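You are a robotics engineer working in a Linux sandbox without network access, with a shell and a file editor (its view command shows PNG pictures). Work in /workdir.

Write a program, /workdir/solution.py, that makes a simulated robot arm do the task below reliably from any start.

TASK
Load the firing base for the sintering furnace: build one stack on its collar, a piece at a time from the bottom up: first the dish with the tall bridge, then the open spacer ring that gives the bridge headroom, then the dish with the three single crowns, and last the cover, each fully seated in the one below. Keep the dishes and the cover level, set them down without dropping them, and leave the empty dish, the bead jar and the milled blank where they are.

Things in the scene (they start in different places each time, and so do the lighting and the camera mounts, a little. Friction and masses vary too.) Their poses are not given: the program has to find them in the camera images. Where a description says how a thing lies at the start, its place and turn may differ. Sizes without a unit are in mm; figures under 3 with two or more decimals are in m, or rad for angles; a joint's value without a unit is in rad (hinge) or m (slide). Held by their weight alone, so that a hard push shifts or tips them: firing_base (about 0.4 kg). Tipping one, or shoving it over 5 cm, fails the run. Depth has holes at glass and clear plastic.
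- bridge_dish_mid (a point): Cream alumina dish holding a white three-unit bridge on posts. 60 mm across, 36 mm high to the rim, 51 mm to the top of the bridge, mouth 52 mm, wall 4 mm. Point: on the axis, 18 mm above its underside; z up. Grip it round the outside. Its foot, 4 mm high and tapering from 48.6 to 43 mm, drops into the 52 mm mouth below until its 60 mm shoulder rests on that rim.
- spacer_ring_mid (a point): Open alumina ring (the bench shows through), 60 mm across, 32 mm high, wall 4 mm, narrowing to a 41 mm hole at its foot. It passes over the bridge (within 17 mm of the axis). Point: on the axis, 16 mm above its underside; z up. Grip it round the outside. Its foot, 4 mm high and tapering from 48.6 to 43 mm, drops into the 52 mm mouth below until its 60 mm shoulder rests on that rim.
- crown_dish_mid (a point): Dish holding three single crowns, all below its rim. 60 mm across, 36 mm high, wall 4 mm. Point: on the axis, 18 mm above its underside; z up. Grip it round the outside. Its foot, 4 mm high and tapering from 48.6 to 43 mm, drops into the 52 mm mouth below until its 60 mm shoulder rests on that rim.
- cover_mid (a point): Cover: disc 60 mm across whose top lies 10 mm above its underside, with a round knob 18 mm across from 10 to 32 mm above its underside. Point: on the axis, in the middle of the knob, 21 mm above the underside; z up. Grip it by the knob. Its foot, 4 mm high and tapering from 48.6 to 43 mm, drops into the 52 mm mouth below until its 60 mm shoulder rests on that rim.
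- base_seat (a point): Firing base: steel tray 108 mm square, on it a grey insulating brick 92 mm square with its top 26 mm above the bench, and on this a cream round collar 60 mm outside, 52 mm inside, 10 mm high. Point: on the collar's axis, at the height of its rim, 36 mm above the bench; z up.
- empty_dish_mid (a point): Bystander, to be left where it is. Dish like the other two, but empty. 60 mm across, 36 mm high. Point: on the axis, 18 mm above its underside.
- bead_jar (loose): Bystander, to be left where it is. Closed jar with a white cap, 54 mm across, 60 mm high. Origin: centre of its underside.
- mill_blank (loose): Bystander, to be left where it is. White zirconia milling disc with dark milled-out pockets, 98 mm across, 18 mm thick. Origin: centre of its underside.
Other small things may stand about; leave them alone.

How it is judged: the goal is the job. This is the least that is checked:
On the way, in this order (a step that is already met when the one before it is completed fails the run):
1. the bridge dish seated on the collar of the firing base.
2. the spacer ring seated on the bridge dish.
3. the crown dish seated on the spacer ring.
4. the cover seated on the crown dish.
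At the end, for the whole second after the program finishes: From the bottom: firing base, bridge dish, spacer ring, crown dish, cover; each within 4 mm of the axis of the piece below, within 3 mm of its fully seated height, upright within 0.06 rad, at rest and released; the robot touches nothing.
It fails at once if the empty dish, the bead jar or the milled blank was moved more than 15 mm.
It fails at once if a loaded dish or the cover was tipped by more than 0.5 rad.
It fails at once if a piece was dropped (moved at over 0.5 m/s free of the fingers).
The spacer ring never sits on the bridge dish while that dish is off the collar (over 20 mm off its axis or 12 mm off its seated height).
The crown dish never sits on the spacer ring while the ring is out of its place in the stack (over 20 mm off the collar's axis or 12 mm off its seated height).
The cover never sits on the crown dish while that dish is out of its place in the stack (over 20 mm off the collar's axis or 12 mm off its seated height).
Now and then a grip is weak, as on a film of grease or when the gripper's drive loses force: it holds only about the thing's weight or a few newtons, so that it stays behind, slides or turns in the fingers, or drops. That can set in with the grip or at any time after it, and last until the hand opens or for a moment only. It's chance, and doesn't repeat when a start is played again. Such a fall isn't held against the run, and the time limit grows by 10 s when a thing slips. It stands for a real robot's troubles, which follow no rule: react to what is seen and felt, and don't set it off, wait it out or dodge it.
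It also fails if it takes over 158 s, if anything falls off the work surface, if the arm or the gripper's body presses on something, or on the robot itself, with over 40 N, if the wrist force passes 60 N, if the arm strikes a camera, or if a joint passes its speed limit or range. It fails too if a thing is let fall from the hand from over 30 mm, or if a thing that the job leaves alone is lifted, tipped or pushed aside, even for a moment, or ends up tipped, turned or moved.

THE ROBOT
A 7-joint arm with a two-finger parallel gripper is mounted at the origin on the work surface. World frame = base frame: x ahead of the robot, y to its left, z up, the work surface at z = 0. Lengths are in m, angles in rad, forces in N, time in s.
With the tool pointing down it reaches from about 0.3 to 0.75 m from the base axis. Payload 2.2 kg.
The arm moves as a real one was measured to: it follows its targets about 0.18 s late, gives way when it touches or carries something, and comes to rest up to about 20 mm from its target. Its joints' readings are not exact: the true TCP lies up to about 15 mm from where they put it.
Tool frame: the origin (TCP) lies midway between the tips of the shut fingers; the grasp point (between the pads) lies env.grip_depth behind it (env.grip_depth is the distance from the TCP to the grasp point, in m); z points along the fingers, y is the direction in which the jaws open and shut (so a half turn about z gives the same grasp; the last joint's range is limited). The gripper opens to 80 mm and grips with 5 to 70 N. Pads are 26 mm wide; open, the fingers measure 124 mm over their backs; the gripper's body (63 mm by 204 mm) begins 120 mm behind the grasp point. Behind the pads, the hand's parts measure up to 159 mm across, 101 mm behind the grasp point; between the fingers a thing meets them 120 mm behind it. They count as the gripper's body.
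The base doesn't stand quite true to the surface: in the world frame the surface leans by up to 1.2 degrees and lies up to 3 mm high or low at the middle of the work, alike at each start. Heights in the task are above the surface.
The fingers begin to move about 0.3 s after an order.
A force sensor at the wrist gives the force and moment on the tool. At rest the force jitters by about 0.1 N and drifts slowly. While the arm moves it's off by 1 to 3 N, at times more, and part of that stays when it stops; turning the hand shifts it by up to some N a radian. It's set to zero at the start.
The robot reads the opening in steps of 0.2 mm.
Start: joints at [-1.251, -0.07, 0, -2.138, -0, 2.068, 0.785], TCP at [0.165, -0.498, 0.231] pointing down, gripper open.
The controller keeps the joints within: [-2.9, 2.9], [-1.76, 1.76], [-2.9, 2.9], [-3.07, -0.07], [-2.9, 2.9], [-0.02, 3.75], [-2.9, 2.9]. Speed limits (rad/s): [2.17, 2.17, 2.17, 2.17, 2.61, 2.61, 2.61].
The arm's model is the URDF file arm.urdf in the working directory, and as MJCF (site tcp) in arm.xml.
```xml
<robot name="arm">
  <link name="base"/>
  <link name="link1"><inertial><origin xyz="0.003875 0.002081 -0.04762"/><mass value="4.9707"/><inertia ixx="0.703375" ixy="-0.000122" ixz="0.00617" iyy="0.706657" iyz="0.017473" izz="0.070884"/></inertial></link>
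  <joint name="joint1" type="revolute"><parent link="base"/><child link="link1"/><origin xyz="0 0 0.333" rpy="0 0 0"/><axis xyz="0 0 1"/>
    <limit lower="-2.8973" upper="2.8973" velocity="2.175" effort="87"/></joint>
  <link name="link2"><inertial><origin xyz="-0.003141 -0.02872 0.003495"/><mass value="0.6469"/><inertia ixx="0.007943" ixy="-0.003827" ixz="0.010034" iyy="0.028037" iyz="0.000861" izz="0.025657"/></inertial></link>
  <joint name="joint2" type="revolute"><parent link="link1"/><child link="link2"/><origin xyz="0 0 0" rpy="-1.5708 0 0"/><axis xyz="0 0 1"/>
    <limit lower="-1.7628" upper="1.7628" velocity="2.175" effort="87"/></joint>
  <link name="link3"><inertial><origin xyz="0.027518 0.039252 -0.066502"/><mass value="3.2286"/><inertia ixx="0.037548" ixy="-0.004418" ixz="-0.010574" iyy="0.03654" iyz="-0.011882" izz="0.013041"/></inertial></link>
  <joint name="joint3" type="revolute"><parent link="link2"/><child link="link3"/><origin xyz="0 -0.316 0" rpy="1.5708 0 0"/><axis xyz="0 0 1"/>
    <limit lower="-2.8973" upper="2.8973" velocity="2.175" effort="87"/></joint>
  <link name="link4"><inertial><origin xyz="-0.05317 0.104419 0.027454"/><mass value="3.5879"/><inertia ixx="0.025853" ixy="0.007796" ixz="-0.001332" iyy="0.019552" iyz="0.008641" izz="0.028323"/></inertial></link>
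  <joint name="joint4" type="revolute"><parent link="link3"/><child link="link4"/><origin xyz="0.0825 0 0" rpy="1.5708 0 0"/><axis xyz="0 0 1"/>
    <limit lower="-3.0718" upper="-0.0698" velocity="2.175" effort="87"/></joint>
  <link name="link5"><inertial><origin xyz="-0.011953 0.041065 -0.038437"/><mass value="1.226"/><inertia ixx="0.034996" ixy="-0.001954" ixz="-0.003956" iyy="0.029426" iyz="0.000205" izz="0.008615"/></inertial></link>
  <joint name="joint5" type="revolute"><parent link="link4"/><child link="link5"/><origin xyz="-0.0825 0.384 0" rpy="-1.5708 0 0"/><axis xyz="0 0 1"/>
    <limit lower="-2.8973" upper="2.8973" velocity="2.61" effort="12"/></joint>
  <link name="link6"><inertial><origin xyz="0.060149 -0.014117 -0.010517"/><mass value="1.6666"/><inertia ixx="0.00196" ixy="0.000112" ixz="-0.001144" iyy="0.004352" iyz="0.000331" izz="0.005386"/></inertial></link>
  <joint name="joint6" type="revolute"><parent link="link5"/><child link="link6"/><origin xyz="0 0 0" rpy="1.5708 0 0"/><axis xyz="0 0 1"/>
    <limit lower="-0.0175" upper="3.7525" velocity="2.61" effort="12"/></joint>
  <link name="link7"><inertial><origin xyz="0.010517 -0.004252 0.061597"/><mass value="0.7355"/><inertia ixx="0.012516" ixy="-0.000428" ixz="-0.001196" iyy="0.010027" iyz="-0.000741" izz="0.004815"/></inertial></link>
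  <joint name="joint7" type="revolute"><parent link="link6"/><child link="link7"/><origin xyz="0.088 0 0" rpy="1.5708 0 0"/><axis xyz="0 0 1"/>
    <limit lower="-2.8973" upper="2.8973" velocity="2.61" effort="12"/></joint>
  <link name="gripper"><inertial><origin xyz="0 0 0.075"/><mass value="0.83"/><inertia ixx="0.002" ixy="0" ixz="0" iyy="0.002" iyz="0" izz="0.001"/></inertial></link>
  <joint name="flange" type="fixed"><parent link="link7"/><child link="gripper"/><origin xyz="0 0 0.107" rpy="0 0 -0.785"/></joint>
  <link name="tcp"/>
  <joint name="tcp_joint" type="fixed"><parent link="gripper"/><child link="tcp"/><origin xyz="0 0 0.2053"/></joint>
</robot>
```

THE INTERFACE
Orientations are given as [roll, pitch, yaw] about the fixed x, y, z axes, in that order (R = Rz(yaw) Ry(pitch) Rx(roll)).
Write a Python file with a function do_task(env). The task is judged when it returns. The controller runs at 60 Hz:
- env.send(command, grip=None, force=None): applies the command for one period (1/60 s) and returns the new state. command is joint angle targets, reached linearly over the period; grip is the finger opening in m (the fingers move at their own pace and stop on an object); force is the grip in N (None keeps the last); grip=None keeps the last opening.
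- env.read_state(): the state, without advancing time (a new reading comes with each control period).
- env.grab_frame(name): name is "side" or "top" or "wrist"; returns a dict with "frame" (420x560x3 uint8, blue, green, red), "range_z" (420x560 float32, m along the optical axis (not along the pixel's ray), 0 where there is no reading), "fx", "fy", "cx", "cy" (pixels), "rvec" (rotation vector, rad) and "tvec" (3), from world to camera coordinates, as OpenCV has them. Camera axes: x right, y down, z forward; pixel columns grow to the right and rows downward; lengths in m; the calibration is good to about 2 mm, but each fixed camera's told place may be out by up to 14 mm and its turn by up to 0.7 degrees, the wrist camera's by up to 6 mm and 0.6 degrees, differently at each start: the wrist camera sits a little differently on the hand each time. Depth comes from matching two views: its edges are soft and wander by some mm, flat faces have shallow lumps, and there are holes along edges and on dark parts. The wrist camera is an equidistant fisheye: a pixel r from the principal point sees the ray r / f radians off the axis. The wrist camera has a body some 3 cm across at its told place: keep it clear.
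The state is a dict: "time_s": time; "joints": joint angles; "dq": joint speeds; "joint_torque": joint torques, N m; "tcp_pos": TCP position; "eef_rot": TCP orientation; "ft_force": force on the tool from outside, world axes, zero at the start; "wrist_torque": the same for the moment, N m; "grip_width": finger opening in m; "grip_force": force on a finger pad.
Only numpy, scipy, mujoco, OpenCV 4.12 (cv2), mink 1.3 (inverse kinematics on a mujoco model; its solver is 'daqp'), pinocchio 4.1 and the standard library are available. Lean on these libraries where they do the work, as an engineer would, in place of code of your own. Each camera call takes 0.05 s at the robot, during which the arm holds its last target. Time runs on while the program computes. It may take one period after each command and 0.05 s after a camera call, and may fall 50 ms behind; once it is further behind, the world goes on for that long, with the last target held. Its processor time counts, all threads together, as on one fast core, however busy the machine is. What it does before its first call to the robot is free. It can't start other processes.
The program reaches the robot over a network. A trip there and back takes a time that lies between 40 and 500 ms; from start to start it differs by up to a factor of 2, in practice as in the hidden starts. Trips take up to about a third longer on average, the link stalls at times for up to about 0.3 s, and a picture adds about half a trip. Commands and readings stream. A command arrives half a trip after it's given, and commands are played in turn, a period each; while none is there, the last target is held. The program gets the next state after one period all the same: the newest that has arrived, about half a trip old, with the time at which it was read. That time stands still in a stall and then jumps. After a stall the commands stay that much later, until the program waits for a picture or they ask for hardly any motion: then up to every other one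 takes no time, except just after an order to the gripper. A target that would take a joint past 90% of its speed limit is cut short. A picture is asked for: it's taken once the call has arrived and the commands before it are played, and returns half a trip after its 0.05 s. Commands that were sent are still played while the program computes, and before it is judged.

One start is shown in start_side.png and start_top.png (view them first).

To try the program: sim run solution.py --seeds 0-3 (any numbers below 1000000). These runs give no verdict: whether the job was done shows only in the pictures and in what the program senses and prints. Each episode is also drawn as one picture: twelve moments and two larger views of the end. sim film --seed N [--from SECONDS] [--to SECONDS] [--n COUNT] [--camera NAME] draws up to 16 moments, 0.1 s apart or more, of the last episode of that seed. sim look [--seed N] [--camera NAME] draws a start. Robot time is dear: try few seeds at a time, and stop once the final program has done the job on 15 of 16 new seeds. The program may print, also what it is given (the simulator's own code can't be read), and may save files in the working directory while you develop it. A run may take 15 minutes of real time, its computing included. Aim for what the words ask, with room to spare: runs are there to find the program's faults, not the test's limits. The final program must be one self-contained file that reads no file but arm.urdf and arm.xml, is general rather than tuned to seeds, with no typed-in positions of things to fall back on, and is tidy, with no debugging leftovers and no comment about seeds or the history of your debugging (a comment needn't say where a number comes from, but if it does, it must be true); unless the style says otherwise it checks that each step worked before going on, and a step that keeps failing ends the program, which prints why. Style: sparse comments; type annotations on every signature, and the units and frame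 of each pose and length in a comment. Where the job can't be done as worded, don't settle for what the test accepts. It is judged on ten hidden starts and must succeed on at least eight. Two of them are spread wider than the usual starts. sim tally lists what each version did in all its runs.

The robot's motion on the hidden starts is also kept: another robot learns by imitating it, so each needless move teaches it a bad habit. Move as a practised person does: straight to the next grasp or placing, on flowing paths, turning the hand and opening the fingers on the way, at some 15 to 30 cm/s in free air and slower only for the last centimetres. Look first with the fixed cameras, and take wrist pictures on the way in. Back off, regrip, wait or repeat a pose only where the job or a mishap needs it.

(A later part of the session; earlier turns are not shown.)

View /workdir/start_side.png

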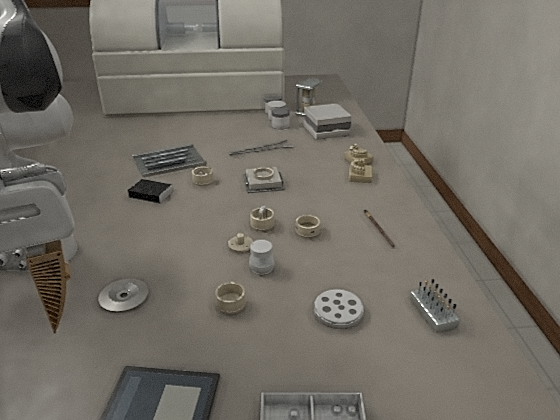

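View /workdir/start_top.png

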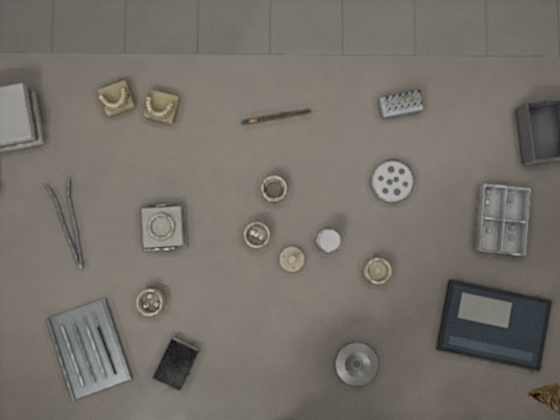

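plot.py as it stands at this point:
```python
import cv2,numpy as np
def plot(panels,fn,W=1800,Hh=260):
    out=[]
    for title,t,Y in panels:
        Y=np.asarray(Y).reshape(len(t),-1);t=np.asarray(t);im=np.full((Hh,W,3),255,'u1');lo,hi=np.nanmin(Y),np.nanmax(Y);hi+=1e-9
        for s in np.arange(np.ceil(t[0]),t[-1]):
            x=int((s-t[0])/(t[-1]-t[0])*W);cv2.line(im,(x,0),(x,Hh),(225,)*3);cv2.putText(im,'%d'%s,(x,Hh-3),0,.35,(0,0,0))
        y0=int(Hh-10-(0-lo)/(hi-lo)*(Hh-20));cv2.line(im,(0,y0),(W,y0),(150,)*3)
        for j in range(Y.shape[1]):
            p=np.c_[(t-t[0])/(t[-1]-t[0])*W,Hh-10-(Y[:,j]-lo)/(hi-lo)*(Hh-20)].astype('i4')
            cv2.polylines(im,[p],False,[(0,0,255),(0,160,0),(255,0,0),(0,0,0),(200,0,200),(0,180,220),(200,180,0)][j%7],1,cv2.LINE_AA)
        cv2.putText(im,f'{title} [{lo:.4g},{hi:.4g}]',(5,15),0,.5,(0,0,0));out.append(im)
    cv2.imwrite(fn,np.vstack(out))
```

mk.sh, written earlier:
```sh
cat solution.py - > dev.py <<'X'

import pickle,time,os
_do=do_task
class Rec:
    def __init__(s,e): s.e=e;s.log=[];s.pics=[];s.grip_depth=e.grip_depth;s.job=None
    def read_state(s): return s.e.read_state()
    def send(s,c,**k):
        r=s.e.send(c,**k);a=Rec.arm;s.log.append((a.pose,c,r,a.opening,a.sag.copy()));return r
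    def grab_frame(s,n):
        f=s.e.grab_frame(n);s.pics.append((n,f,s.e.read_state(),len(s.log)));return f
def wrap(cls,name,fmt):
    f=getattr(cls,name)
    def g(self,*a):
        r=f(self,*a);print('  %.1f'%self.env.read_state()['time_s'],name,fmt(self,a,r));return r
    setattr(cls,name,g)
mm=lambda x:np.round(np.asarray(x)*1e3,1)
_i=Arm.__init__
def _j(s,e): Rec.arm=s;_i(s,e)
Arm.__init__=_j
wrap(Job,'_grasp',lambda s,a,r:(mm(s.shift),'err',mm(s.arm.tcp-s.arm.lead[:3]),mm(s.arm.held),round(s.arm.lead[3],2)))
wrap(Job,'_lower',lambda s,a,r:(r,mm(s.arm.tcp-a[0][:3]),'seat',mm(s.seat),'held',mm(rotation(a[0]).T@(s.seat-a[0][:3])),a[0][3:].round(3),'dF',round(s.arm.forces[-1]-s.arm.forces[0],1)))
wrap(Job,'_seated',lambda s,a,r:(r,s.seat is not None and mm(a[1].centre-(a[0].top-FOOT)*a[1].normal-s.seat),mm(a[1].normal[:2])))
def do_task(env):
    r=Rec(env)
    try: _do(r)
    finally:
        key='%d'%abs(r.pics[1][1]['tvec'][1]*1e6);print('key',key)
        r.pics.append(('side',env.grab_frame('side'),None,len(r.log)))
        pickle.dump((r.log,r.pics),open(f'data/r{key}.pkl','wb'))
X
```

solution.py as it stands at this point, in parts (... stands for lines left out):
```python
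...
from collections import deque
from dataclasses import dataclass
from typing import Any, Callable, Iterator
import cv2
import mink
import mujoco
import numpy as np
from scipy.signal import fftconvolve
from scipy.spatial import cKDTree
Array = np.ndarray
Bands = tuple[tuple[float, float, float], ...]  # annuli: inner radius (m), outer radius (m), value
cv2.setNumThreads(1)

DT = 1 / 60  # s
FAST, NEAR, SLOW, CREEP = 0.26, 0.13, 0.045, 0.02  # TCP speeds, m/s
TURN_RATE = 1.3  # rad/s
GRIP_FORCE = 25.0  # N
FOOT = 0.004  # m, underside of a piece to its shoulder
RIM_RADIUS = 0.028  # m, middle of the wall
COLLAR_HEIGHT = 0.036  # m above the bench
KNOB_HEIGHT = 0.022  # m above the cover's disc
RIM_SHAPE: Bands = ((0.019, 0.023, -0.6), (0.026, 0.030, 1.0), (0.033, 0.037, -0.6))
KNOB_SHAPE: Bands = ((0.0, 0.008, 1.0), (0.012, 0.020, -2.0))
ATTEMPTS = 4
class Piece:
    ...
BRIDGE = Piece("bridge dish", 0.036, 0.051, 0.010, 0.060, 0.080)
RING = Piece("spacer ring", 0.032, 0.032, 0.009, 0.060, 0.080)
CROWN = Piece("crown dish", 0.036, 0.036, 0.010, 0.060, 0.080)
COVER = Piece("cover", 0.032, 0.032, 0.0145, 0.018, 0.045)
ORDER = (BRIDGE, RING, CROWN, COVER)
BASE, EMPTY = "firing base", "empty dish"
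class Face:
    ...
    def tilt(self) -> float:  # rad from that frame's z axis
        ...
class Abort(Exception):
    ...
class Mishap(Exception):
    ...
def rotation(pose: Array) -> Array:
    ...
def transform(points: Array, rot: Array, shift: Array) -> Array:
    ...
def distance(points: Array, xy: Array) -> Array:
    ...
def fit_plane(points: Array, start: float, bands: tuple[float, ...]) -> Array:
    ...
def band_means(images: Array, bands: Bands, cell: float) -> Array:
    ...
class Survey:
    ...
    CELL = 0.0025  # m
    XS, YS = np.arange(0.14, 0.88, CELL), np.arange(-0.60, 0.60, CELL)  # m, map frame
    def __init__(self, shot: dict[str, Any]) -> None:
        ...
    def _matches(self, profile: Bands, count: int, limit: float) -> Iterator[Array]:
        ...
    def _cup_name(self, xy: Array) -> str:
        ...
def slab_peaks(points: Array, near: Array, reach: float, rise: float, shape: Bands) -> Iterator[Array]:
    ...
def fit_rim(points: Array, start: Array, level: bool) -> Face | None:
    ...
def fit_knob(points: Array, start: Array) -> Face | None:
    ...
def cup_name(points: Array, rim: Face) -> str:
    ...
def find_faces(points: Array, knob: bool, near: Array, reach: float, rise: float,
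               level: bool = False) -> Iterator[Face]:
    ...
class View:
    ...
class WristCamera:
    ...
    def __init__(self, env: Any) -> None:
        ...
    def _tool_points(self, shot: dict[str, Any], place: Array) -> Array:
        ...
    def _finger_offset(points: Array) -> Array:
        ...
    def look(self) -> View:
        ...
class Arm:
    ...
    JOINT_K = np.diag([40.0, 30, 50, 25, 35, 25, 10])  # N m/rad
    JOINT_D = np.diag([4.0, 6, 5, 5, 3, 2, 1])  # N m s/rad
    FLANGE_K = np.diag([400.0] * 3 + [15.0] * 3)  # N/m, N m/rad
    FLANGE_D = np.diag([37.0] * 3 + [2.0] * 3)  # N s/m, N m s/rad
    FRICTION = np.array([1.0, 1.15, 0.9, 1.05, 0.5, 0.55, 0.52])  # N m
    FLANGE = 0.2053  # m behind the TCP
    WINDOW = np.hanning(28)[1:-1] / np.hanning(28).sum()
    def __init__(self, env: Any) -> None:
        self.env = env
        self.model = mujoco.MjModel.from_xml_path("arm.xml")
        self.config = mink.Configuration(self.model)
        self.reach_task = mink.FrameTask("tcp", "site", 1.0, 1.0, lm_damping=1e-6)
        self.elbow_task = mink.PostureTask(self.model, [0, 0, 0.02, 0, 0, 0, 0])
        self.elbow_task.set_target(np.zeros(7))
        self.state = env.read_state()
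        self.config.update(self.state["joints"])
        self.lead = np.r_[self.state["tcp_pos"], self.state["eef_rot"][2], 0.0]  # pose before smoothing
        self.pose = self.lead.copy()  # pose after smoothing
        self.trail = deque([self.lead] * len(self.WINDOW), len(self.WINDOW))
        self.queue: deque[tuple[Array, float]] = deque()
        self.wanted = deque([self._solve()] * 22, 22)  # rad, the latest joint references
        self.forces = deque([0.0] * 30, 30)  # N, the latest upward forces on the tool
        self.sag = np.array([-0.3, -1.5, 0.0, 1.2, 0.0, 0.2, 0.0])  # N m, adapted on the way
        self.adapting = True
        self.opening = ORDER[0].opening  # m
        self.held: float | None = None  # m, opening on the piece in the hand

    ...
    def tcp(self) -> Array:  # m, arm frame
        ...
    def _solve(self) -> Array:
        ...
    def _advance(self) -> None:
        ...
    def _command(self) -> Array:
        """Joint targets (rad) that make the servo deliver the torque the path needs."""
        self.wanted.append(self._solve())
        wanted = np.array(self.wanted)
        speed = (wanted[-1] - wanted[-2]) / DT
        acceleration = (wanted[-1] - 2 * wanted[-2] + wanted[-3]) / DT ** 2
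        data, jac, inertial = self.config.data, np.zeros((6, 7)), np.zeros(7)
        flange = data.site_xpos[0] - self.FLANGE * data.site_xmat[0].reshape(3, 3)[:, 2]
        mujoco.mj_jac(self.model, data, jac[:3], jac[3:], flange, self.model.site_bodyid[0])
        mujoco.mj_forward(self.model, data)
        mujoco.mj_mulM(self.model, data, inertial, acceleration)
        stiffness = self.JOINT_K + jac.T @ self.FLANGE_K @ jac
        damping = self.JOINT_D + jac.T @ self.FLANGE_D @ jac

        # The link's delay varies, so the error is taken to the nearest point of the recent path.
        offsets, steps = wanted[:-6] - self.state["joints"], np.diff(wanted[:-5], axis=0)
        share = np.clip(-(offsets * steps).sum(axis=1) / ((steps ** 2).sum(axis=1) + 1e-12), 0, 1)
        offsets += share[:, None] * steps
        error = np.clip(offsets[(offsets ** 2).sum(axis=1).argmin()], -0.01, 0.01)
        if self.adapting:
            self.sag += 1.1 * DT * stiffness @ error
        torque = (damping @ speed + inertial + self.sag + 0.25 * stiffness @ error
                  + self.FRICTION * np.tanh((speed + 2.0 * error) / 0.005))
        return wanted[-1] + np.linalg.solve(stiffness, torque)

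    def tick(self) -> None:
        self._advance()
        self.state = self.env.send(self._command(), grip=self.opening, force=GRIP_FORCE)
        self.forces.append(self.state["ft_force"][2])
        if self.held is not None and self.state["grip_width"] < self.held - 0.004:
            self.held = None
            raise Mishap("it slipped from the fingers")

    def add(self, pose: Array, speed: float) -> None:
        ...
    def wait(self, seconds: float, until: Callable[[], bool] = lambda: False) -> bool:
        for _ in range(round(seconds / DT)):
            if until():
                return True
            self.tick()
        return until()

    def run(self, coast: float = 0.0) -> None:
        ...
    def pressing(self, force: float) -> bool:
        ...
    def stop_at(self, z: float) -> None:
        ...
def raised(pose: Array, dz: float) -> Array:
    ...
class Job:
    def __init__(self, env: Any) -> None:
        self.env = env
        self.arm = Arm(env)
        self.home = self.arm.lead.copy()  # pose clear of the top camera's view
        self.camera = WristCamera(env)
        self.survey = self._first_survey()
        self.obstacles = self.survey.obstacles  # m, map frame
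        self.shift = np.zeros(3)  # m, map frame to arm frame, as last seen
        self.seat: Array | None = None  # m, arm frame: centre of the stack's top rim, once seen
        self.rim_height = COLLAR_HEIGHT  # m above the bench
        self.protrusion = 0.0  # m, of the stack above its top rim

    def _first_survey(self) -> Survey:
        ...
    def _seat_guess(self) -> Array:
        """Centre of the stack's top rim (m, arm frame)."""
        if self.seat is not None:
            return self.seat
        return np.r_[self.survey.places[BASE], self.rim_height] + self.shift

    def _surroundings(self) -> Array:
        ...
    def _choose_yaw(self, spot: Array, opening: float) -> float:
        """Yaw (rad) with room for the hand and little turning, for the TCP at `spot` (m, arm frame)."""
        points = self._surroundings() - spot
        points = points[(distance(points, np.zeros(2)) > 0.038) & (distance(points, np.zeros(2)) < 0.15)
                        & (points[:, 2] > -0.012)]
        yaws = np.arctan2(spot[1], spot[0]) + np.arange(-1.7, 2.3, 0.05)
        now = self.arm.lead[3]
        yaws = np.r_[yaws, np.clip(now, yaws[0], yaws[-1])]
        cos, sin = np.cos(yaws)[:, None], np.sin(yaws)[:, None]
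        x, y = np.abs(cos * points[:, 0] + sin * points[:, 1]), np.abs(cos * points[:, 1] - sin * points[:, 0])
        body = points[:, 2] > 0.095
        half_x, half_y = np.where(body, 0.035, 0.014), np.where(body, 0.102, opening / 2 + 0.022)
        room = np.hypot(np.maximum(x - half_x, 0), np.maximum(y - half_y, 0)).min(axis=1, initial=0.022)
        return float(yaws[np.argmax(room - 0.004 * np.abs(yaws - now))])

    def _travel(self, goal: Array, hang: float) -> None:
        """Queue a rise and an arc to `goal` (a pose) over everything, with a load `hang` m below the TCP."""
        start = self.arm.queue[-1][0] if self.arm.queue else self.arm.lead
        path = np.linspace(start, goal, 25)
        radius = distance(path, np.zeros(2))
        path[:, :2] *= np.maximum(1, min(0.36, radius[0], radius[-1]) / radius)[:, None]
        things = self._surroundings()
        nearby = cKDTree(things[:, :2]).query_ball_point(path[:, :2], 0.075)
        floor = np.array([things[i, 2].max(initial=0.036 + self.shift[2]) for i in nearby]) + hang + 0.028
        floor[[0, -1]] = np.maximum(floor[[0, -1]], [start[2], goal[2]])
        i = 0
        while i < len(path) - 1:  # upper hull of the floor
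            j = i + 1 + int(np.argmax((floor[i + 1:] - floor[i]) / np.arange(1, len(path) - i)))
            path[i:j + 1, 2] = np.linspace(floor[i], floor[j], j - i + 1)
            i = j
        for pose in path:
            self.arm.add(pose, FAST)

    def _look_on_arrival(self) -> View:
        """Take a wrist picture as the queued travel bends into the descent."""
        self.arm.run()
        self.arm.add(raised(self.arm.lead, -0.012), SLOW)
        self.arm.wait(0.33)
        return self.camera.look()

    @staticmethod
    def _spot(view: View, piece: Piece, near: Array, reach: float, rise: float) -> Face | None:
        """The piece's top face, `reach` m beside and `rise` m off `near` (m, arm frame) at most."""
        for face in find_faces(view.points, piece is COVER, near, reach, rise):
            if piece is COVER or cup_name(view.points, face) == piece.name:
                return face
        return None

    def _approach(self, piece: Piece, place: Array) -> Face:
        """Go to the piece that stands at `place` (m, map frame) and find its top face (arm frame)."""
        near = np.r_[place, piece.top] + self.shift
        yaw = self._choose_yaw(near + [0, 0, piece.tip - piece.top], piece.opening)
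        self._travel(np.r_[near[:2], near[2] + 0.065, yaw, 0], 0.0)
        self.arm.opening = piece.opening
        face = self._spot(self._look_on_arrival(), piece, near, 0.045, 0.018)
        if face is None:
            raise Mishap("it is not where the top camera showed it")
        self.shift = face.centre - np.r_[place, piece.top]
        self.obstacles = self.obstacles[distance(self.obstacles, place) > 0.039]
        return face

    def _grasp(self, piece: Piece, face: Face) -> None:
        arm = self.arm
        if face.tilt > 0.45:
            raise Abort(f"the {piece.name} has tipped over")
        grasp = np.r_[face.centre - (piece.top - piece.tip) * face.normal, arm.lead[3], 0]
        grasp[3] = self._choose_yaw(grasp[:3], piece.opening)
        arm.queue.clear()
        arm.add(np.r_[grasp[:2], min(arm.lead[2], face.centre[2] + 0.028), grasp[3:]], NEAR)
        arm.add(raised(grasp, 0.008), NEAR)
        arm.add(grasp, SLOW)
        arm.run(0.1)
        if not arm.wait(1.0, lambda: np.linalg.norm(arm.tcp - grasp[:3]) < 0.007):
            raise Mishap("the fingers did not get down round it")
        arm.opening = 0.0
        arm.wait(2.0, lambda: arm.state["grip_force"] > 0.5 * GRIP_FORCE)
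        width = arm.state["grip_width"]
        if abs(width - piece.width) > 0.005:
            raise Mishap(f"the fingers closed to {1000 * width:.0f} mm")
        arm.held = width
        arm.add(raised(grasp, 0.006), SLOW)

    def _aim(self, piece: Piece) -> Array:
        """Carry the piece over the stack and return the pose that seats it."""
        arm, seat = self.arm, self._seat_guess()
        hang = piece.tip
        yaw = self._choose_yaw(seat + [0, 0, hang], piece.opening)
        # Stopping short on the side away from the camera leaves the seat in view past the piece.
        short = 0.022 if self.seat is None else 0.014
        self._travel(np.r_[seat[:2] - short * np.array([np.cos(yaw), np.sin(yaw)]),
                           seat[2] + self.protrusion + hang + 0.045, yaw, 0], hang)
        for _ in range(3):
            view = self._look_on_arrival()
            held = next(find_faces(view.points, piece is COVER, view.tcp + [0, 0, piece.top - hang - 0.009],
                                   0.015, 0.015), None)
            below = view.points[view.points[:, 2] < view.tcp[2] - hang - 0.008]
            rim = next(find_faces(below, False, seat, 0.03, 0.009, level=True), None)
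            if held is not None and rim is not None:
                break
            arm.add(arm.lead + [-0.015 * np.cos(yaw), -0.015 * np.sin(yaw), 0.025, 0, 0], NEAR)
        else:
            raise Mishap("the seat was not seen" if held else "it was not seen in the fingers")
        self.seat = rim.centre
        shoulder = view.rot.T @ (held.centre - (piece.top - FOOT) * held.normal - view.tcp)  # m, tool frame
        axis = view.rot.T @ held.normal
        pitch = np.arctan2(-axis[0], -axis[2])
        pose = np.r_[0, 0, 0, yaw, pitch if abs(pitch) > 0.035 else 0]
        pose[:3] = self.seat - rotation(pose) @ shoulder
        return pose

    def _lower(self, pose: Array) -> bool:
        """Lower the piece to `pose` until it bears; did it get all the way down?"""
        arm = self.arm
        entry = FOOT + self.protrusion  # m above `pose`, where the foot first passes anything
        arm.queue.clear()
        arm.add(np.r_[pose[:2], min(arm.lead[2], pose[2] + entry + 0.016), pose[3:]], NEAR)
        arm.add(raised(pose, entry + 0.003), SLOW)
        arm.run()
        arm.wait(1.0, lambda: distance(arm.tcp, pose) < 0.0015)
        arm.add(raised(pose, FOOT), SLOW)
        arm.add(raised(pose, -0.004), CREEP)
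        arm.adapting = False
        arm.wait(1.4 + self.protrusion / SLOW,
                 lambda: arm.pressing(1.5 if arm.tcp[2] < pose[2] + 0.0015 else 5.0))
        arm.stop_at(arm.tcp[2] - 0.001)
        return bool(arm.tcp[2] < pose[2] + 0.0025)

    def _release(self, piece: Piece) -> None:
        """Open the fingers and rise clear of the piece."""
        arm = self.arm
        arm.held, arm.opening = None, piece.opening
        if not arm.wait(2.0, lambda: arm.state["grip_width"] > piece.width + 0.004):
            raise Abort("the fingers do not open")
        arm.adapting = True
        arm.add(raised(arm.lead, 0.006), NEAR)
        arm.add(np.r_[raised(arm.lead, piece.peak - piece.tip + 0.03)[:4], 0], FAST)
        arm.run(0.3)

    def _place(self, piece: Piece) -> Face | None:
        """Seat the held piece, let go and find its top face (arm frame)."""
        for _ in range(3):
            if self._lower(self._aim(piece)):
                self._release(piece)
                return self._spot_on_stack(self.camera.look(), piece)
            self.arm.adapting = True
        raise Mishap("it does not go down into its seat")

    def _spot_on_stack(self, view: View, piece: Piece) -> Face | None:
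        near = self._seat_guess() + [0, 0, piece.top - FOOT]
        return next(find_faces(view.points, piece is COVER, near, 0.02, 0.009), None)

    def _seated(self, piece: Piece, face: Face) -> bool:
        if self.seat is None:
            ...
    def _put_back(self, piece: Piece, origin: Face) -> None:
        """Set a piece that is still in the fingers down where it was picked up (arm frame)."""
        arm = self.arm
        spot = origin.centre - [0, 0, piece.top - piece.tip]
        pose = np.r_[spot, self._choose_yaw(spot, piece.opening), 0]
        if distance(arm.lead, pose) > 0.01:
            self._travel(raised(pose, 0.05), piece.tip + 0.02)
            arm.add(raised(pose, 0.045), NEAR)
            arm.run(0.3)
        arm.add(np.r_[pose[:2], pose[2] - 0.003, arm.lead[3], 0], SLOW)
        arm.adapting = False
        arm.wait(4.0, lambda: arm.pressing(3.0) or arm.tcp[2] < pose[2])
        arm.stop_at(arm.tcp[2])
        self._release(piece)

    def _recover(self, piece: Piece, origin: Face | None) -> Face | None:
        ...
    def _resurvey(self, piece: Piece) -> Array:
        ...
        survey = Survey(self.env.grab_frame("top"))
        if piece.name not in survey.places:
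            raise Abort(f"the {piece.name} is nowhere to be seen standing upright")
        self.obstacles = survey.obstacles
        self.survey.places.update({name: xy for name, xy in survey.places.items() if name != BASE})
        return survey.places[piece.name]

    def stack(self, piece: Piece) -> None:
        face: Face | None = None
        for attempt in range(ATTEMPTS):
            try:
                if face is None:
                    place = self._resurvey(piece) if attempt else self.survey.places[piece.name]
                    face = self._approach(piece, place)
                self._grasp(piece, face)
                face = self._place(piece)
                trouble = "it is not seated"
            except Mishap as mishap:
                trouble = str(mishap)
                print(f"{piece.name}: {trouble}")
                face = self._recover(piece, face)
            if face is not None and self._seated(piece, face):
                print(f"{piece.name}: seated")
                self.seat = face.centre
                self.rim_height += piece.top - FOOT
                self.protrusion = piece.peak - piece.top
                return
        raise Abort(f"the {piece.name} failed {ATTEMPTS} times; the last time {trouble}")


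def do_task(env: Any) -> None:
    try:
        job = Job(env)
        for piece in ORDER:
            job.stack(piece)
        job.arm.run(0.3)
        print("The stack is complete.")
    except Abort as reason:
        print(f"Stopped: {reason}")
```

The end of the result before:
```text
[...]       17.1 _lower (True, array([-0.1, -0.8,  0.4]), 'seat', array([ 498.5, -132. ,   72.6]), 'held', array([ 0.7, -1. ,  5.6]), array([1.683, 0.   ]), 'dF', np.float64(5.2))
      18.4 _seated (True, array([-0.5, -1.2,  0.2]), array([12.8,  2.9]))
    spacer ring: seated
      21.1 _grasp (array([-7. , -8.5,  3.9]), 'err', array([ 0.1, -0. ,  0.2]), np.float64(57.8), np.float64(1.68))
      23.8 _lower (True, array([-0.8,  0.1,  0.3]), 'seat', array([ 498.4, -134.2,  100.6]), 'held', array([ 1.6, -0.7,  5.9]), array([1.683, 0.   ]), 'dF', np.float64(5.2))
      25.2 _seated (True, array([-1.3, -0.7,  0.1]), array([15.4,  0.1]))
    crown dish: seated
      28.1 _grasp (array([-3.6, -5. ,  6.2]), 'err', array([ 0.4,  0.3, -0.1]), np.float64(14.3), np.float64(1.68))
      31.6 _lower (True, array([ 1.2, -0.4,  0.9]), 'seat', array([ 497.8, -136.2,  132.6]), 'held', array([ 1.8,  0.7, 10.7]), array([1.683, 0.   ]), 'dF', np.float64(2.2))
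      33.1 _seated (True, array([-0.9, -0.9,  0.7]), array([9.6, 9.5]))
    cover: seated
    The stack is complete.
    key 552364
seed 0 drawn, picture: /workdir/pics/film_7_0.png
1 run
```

```bash
cd /workdir; cat > an.py <<'E'
import pickle,sys,cv2,numpy as np
from plot import plot
L,Pi=pickle.load(open(f'data/r{sys.argv[1]}.pkl','rb'))
t0,t1=(float(sys.argv[2]),float(sys.argv[3])) if len(sys.argv)>2 else (0,999)
L=[l for l in L if t0<=l[2]['time_s']<=t1]
g=lambda k:np.array([l[2][k] for l in L]);t=g('time_s');P=g('tcp_pos')
v=np.diff(P,axis=0)/np.maximum(np.diff(t),1e-3)[:,None]
plot([('z',t,np.c_[P[:,2],[l[0][2] for l in L]]),('v',t[1:],np.c_[v,np.linalg.norm(v,axis=1)]),('F',t,g('ft_force')),('grip',t,np.c_[g('grip_width')*1e3,g('grip_force'),[l[3]*1e3 for l in L]]),('sag',t,[l[4] for l in L])],'a.png',Hh=230)
im=[p[1]['frame'][60:360,160:460] for p in Pi if p[0]=='wrist' and t0<=p[2]['time_s']<=t1 and p[3]>0][:24]
while len(im)%6: im.append(im[0]*0)
cv2.imwrite('b.png',np.vstack([np.hstack(im[i:i+6]) for i in range(0,len(im),6)]))
E
python an.py 552364
```

View /workdir/pics/film_7_0.png

View /workdir/a.png

View /workdir/b.png

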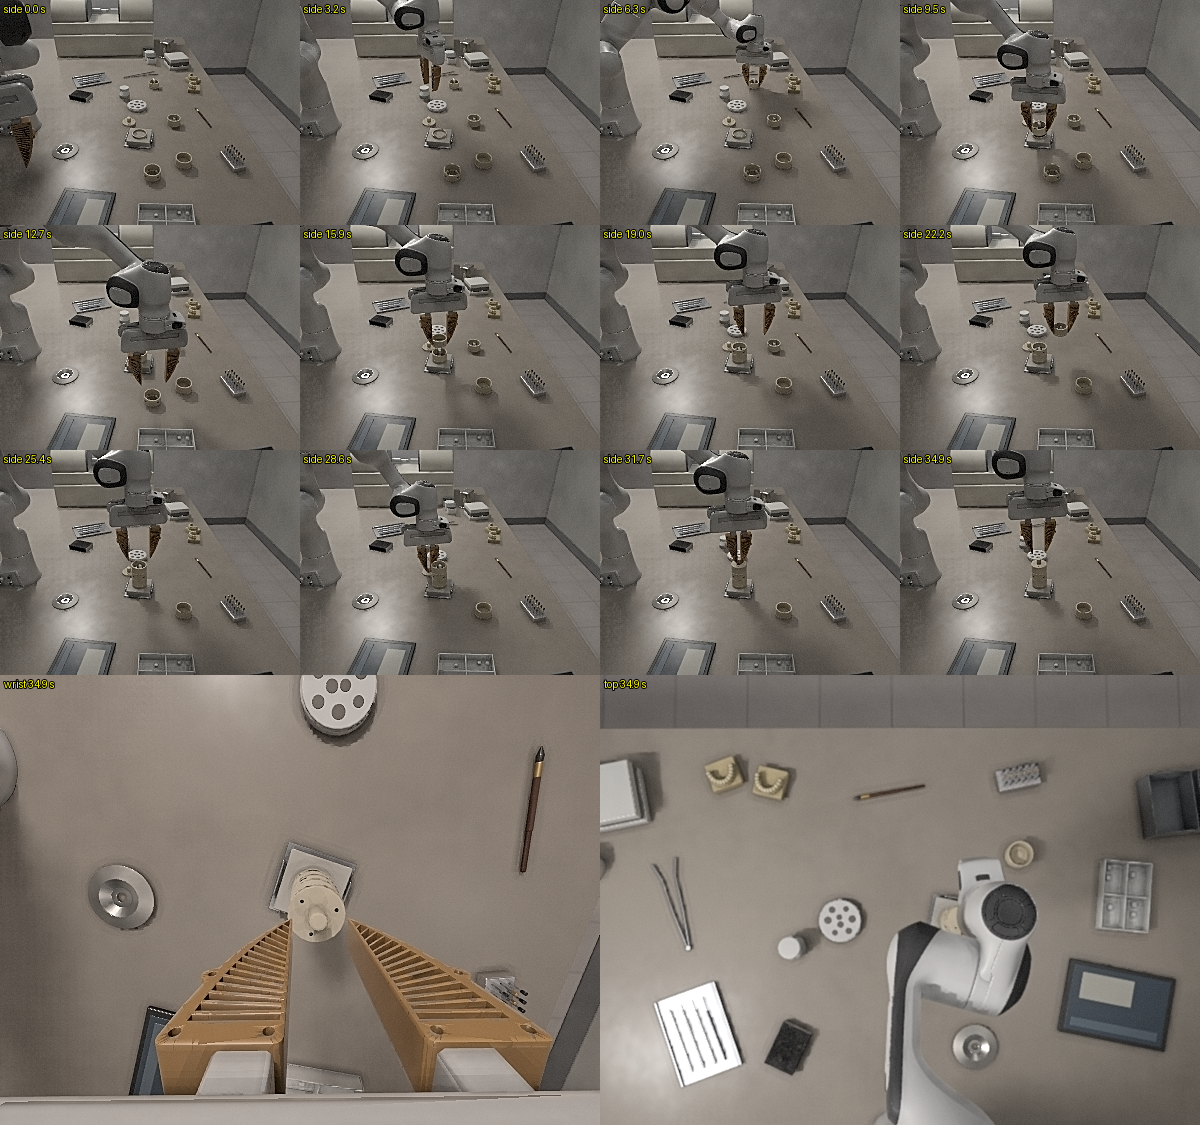

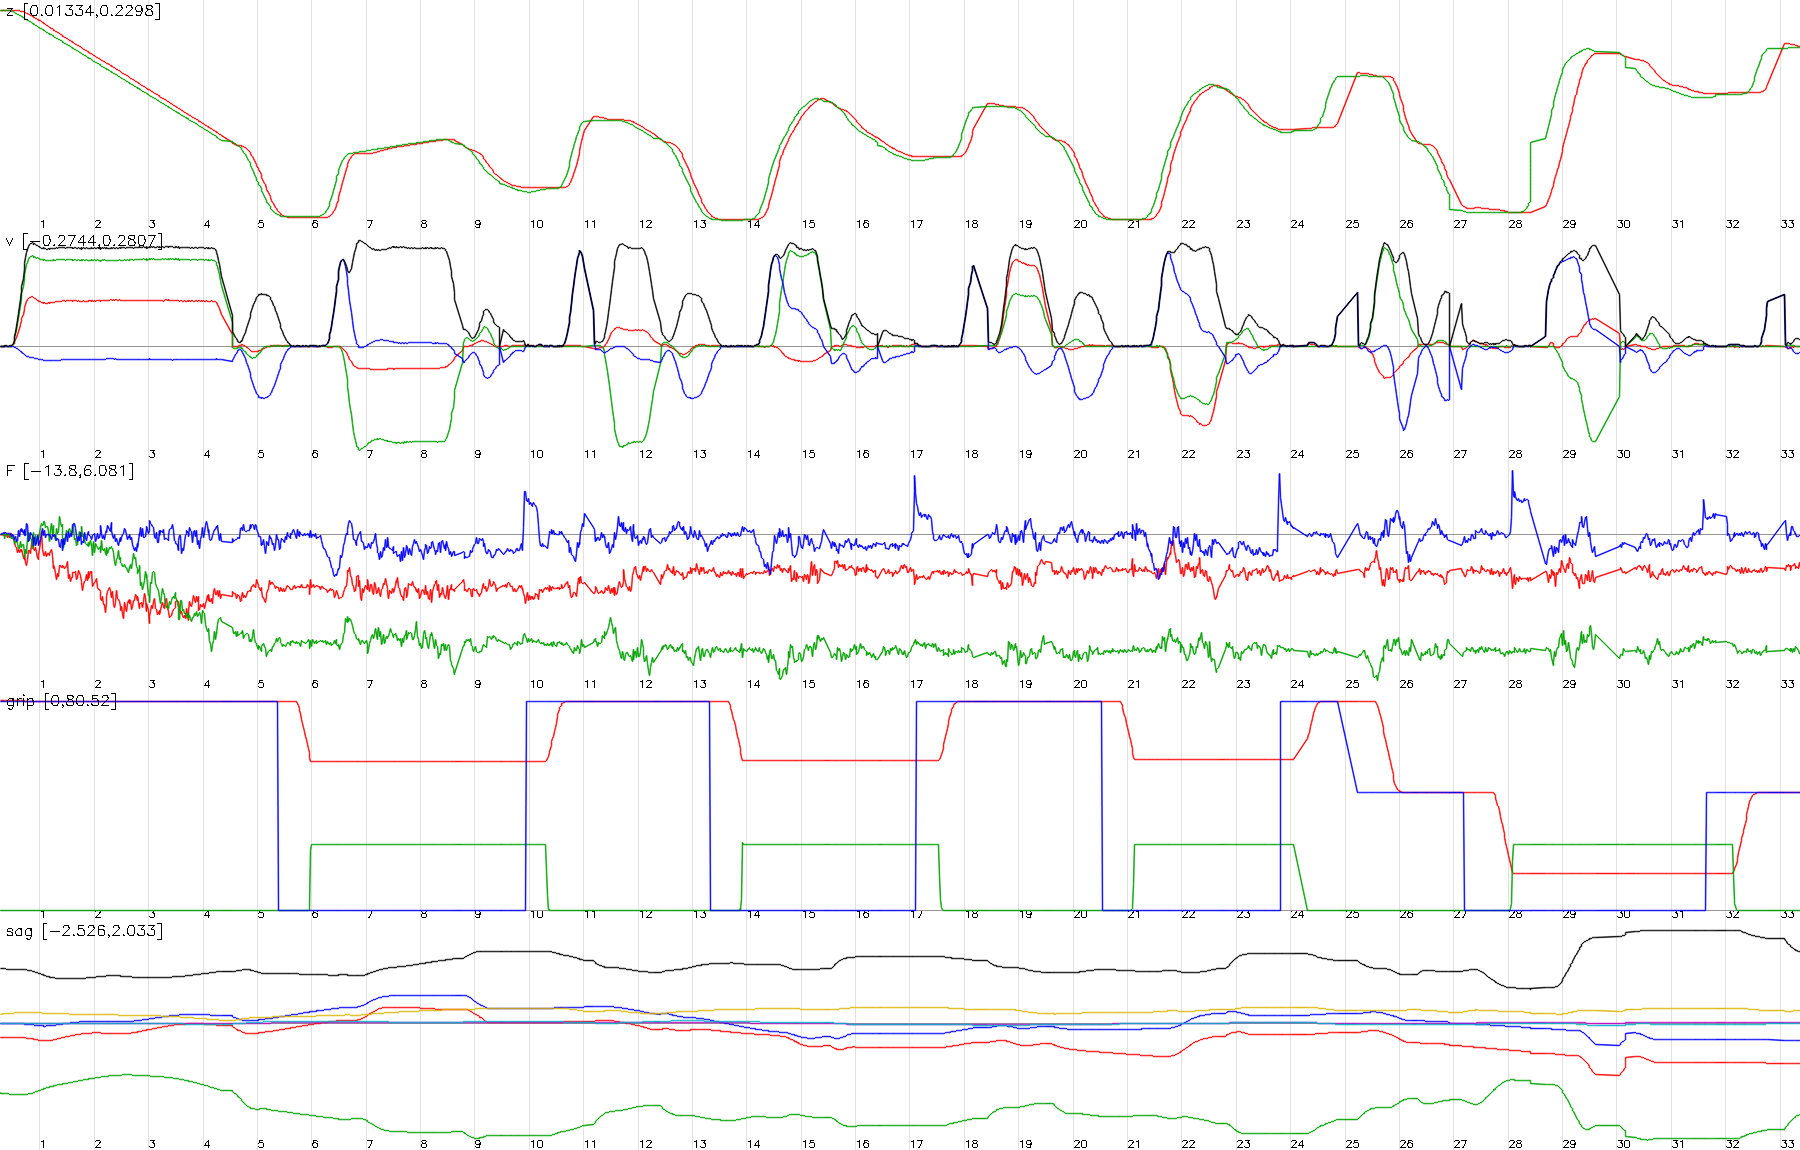

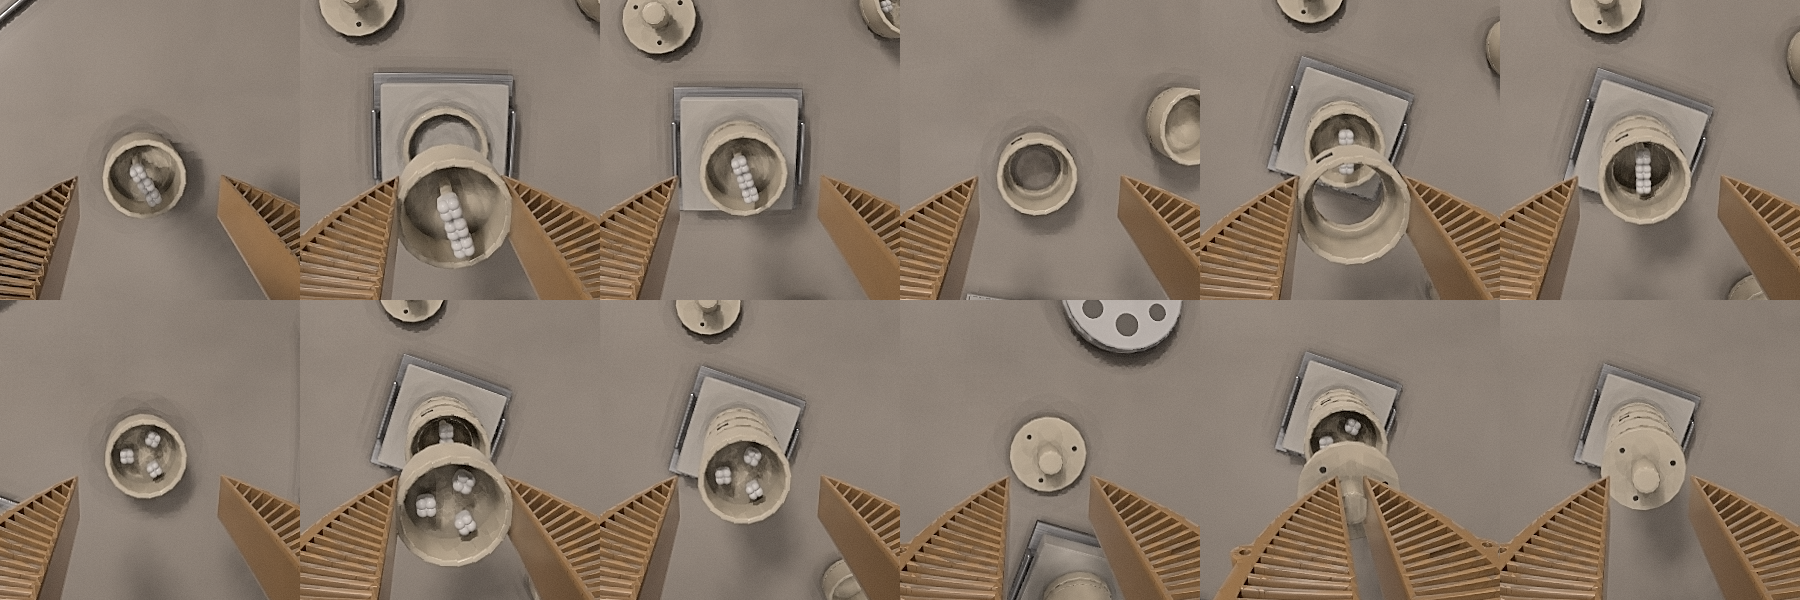

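```bash
cd /workdir; python - <<'E'
s=open('solution.py').read()
def rep(a,b):
    global s
    assert s.count(a)==1,(s.count(a),a)
    s=s.replace(a,b)
rep("deque([self._solve()] * 22, 22)","deque([self._solve()] * 40, 40)")
rep("        self.adapting = True\n        self.opening","        self.adapting = True\n        self.fresh = True  # False while the link stalls\n        self.opening")
rep("        if self.adapting:\n","        error *= self.fresh\n        if self.adapting:\n")
rep("""        self.state = self.env.send(self._command(), grip=self.opening, force=GRIP_FORCE)
""","""        state = self.env.send(self._command(), grip=self.opening, force=GRIP_FORCE)
        self.fresh, self.state = state["time_s"] > self.state["time_s"], state
""")
rep("""        for _ in range(round(seconds / DT)):
            if until():
                return True
            self.tick()
        return until()""","""        for _ in range(round(seconds / DT)):
            if until():
                return True
            self.tick()
        return bool(until())""")
rep("FOOT = 0.004","SQUEEZE = 0.003  # m, that the pads give at this force\nFOOT = 0.004")
rep("distance(points, np.zeros(2)) > 0.038","distance(points, np.zeros(2)) > 0.036")
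rep("+ hang + 0.028\n","+ hang + 0.032\n")
rep('''    def _look_on_arrival(self) -> View:
        """Take a wrist picture as the queued travel bends into the descent."""
        self.arm.run()
        self.arm.add(raised(self.arm.lead, -0.012), SLOW)
''','''    def _look_on_arrival(self, sink: float) -> View:
        """Take a wrist picture as the queued travel bends into a descent of `sink` m."""
        self.arm.run()
        self.arm.add(raised(self.arm.lead, -sink), sink / 0.33)
''')
a=s.index("    def _approach");b=s.index("    def _aim")
s=s[:a]+'''    def _go_over(self, piece: Piece, top: Array, height: float) -> None:
        """Queue the travel to `height` m over a piece whose top face is at `top` (m, arm frame)."""
        yaw = self._choose_yaw(top - [0, 0, piece.top - piece.tip], piece.opening)
        self._travel(np.r_[top[:2], top[2] + height, yaw, 0], 0.0)

    def _approach(self, piece: Piece, place: Array) -> Face:
        """Go to the piece that stands at `place` (m, map frame) and find its top face (arm frame)."""
        self.obstacles = self.obstacles[distance(self.obstacles, place) > 0.045]
        near = np.r_[place, piece.top] + self.shift
        self._go_over(piece, near, 0.08)
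        self.arm.wait(0.5, lambda: not self.arm.queue)
        self.arm.opening = piece.opening
        face = self._spot(self._look_on_arrival(0.03), piece, near, 0.045, 0.018)
        if face is None:
            raise Mishap("it is not where the top camera showed it")
        self.shift = face.centre - np.r_[place, piece.top]
        return face

    def _grasp(self, piece: Piece, face: Face) -> None:
        """From above or around the piece, close on it and start the lift; `face` is in the arm frame."""
        arm = self.arm
        grasp = np.r_[face.centre - (piece.top - piece.tip) * face.normal, arm.lead[3], 0]
        arm.add(np.r_[grasp[:2], min(arm.lead[2], face.centre[2] + 0.028), grasp[3:]], NEAR)
        arm.add(raised(grasp, 0.006), NEAR)
        arm.add(grasp, SLOW)
        arm.run(0.1)
        if not arm.wait(1.5, lambda: np.linalg.norm(arm.tcp - grasp[:3]) < 0.007):
            raise Mishap("the fingers did not get down round it")
        for _ in range(2):
            arm.opening = 0.0
            arm.wait(2.0, lambda: arm.state["grip_width"] < piece.width + 0.002)
            firm = arm.wait(0.5, lambda: arm.state["grip_force"] > 0.8 * GRIP_FORCE)
            width = arm.state["grip_width"]
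            if abs(width - piece.width + SQUEEZE) > 0.005:
                raise Mishap(f"the fingers closed to {1000 * width:.0f} mm")
            if firm:
                arm.held = width
                arm.add(raised(grasp, 0.004), SLOW)
                return
            print(f"{piece.name}: the grip is weak")
            self._open(piece)
        raise Mishap("the grip stays weak")

'''+s[b:]
rep("view = self._look_on_arrival()","view = self._look_on_arrival(0.012)")
rep("        axis = view.rot.T @ held.normal\n","""        if piece is COVER:
            shoulder[1] = 0.0  # a finger hides one side of the knob, but the jaws centre it
        axis = view.rot.T @ held.normal
""")
rep("""        arm.queue.clear()
        arm.add(np.r_[pose[:2], min""","""        arm.add(np.r_[pose[:2], min""")
rep("arm.wait(1.4 + self.protrusion / SLOW,","arm.wait(2.0 + self.protrusion / SLOW,")
a=s.index("    def _release");b=s.index("    def _spot_on_stack")
s=s[:a]+'''    def _open(self, piece: Piece) -> None:
        arm = self.arm
        arm.held, arm.opening = None, piece.opening
        if not arm.wait(2.0, lambda: arm.state["grip_width"] > piece.width + 0.003):
            raise Abort("the fingers do not open")
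        arm.adapting = True

    def _rise(self, piece: Piece) -> None:
        """Queue the way out from around a released piece."""
        self.arm.add(np.r_[raised(self.arm.lead, piece.peak - piece.tip + 0.03)[:4], 0], FAST)

    def _place(self, piece: Piece) -> Face:
        """Seat the held piece, let go and find its top face (arm frame)."""
        for _ in range(3):
            if self._lower(self._aim(piece)):
                break
            print(f"{piece.name}: it stopped short of its seat")
            self.arm.adapting = True
        else:
            raise Mishap("it does not go down into its seat")
        self._open(piece)
        face = self._spot_on_stack(self.camera.look(), piece)
        if face is None:
            self._rise(piece)
            self.arm.run()
            raise Mishap("it was not seen on the stack")
        return face

'''+s[b:]
rep("""        self._release(piece)

""","""        self._open(piece)
        self._rise(piece)

""")
a=s.index("    def stack(");b=s.index("def do_task")
s=s[:a]+'''    def stack(self, piece: Piece) -> None:
        """Put the piece on the stack; the hand is left on its way up."""
        face: Face | None = None
        for attempt in range(ATTEMPTS):
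            try:
                if face is None:
                    place = self._resurvey(piece) if attempt else self.survey.places[piece.name]
                    face = self._approach(piece, place)
                self._grasp(piece, face)
                face = self._place(piece)
                if self._seated(piece, face):
                    self._rise(piece)
                    break
                print(f"{piece.name}: it is not seated")
            except Mishap as mishap:
                print(f"{piece.name}: {mishap}")
                face = self._recover(piece, face)
                if face is not None:
                    if self._seated(piece, face):
                        break
                    if face.tilt > 0.45:
                        raise Abort(f"the {piece.name} has tipped over") from mishap
                    self._go_over(piece, face.centre, 0.05)
                    self.arm.run()
        else:
            raise Abort(f"the {piece.name} is not seated after {ATTEMPTS} attempts")
        print(f"{piece.name}: seated")
        if piece is not COVER:
            self.seat = face.centre
            self.rim_height += piece.top - FOOT
            self.protrusion = piece.peak - piece.top

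    def finish(self) -> None:
        """Come to rest above the stack and check that the cover has stayed put."""
        self.arm.run(0.5)
        face = self._spot_on_stack(self.camera.look(), COVER)
        if face is None or not self._seated(COVER, face):
            raise Abort("the cover is not seated now that the hand has left it")


'''+s[b:]
rep("        job.arm.run(0.3)\n","        job.finish()\n")
rep("        self.rim_height = COLLAR_HEIGHT  # m above the bench\n","")
rep("            self.rim_height += piece.top - FOOT\n","")
rep("self.rim_height] + self.shift","COLLAR_HEIGHT] + self.shift")
open('solution.py','w').write(s)
E
sed -i 's/^mm=lambda.*/mm=lambda x:str(np.round(np.asarray(x)*1e3,1))/; s/round(s.arm.lead\[3\],2)/"%.2f"%s.arm.lead[3]/; s/round(s.arm.forces\[-1\]-s.arm.forces\[0\],1)/"%.1f"%(s.arm.forces[-1]-s.arm.forces[0])/; s/name,fmt(self,a,r))/name,*fmt(self,a,r))/' mk.sh
sh mk.sh; sim run dev.py --seeds 1-4
```

```text
seed 1: ran (29.57 s, 0.12 s of it while the program computed)
  peaks (forces smoothed over 0.04 s; joint_speed as a share of its limit): {'wrist_N': 4.04, 'joint_speed': 0.53}
  printed:
      3.9 _grasp [ 12.7 -29.1   4.1] err [ 0.4 -0.  -0.4] 57.1 -1.25
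      6.6 _lower True [ 0.3  0.3 -0.3] seat [ 524.8 -170.6   40.3] held [-0.7  0.1  5.7] [-1.251  0.   ] dF 2.7
      7.2 _seated True [ 0.8  0.2 -0.3] [-0.6 12.1]
    bridge dish: seated
      10.3 _grasp [ 19.7 -28.    3.6] err [0.2 0.  0.6] 58.0 -1.25
      13.5 _lower True [-0.1  0.2 -0.1] seat [ 526.2 -170.1   72.2] held [-1.1 -0.1  5.3] [-1.251  0.   ] dF 4.1
      14.1 _seated True [ 0.   0.2 -0.1] [ 0.8 13. ]
    spacer ring: seated
      16.9 _grasp [ 11.4 -31.3   2.8] err [-0.3  0.2 -0.2] 57.8 -1.21
      19.6 _lower True [ 0.   0.4 -0.3] seat [ 526.6 -169.5  100.3] held [-0.9  0.1  5.5] [-1.215  0.   ] dF 3.0
      20.2 _seated True [ 0.4  0.5 -0.2] [-2.8 12.5]
    crown dish: seated
      23.6 _grasp [ 14.  -19.2   5.8] err [ 0.6 -0.9  0.6] 14.1 -1.21
      26.7 _lower True [-0.1  0.8  0.2] seat [ 527.2 -168.6  132.3] held [-1.2  0.  11.2] [-1.215  0.   ] dF 3.7
      27.3 _seated True [0.1 0.7 0.3] [5.3 7. ]
    cover: seated
      28.1 _seated True [0.4 0.6 0.3] [3.3 5.5]
    The stack is complete.
    key 538078
seed 2: ran (33.15 s, 0.06 s of it while the program computed)
  peaks (forces smoothed over 0.04 s; joint_speed as a share of its limit): {'wrist_N': 4.45, 'joint_speed': 0.41}
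  printed:
      5.4 _grasp [-4.1 -7.2  6.5] err [ 0.7  0.1 -0.5] 58.0 -1.14
      8.7 _lower True [ 0.   0.3 -0.3] seat [524.1 -67.1  40.4] held [-1.  -0.1  5.5] [-1.137  0.   ] dF 7.6
      9.3 _seated True [ 0.3  0.  -0.3] [ 0.4 13. ]
    bridge dish: seated
      12.4 _grasp [ -5.1 -13.3   3.8] err [0.5 0.1 0.8] 57.6 -1.14
      15.6 _lower True [ 0.   1.1 -0.3] seat [524.7 -67.2  72.4] held [-1.5  0.   5.8] [-1.137  0.   ] dF 4.0
      16.1 _seated True [ 0.3  1.  -0.2] [-0.1 15.9]
    spacer ring: seated
      19.0 _grasp [-7.4 -9.6  4.4] err [ 0.5 -0.5  1.3] 58.0 -1.39
      21.7 _lower True [-0.4  1.  -0.6] seat [524.9 -65.9 100.6] held [-1.8 -0.   7.4] [-1.391  0.   ] dF 5.1
      22.3 _seated True [-0.3  1.1 -0.4] [ 2.1 15. ]
    crown dish: seated
      26.4 _grasp [ 0.7 -9.6  6.3] err [-0.2 -0.3  1.5] 12.8 -1.18
      30.1 _lower True [-0.1  0.9  0.2] seat [525.  -64.6 132.5] held [-0.6 -0.  12. ] [-1.185  0.   ] dF 2.4
      30.9 _seated True [-0.5  1.1  0.2] [4.6 6.7]
    cover: seated
      31.7 _seated True [-0.2  0.7  0.2] [2.3 7. ]
    The stack is complete.
    key 556667
seed 3: ran (33.02 s, 0.06 s of it while the program computed)
  peaks (forces smoothed over 0.04 s; joint_speed as a share of its limit): {'wrist_N': 5.46, 'joint_speed': 0.56}
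  printed:
      4.7 _grasp [ 4.8 -2.5  2.5] err [-0.  -0.4 -0.5] 58.0 -1.25
      8.1 _lower True [0.6 0.5 0. ] seat [ 389.3 -257.3   41. ] held [-1.9 -0.3  4.8] [-1.251  0.   ] dF 9.5
      8.8 _seated True [0.8 0.6 0.1] [ 0.7 10.7]
    bridge dish: seated
      13.1 _grasp [9.7 1.9 3.4] err [ 0.1 -0.3 -0.4] 56.8 -1.25
      17.4 _lower True [0.2 0.3 0.3] seat [ 390.7 -256.9   72.8] held [-1.8 -0.5  3.9] [-1.251  0.   ] dF 5.9
      18.0 _seated True [0.5 0.1 0.3] [-0.2 11.8]
    spacer ring: seated
      21.0 _grasp [ 4.6 -3.   2.7] err [-0.4 -0.6 -0. ] 58.0 -1.25
      23.9 _lower True [0.1 0.9 0. ] seat [ 391.6 -256.7  101.1] held [-1.5 -0.3  5.1] [-1.251  0.   ] dF 4.2
      24.5 _seated True [0.3 0.8 0.1] [ 1.2 11.1]
    crown dish: seated
      27.3 _grasp [4.8 0.8 4.6] err [ 0.5 -0.2  0.3] 14.3 -1.65
      30.1 _lower True [-0.2  0.7  0.4] seat [ 392.3 -256.1  133.1] held [-0.1  0.  10.6] [-1.651  0.   ] dF 3.7
      30.8 _seated True [0.7 0.6 0.4] [-0.3  8. ]
    cover: seated
      31.6 _seated True [0.9 0.8 0.4] [-0.5  9.2]
    The stack is complete.
    key 528262
seed 4: ran (36.2 s, 0.05 s of it while the program computed)
  peaks (forces smoothed over 0.04 s; joint_speed as a share of its limit): {'wrist_N': 3.53, 'joint_speed': 0.44}
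  printed:
      5.7 _grasp [16.  -8.1  4.1] err [ 0.6  0.4 -0.5] 58.0 -1.35
      8.5 _lower True [-0.1  0.5  0.5] seat [444.8 262.6  41.8] held [-0.1 -0.3  4.8] [-1.173  0.   ] dF 2.8
      9.0 _seated True [0.2 0.8 0.5] [-8.2 -1.6]
    bridge dish: seated
      12.7 _grasp [17.3 -8.6  2.1] err [-0.3  0.6  0.3] 57.6 -0.57
      16.6 _lower True [0.3 0.4 0.8] seat [446.  263.7  73.8] held [-0.6  0.   4.2] [-0.57  0.  ] dF 3.6
      17.3 _seated True [0.5 0.6 0.5] [-9.7 -2.4]
    spacer ring: seated
      21.0 _grasp [ 14.1 -10.6   3.7] err [0.3 0.3 1. ] 58.0 -0.57
      24.5 _lower True [ 0.4 -0.3  0.5] seat [446.8 264.3 102. ] held [-0.6 -0.1  6.3] [-0.57  0.  ] dF 2.2
      25.1 _seated True [ 0.5 -0.1  0.3] [-8.8 -4.1]
    crown dish: seated
      29.2 _grasp [ 17.5 -12.5   2.7] err [0.2 0.5 0.3] 14.3 -0.57
      33.1 _lower True [-0.4  0.4  0.8] seat [447.9 264.2 133.9] held [ 0.4  0.  14.1] [-0.57  0.  ] dF 3.0
      33.8 _seated True [-0.8  0.5  0.7] [ 3.8 -5.6]
    cover: seated
      34.8 _seated True [0.3 1.  0.5] [-3.4 -3.7]
    The stack is complete.
    key 545316
seed 1 drawn, picture: /workdir/pics/film_11_1.png
seed 2 drawn, picture: /workdir/pics/film_11_2.png
seed 3 drawn, picture: /workdir/pics/film_11_3.png
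seed 4 drawn, picture: /workdir/pics/film_11_4.png
4 run
```

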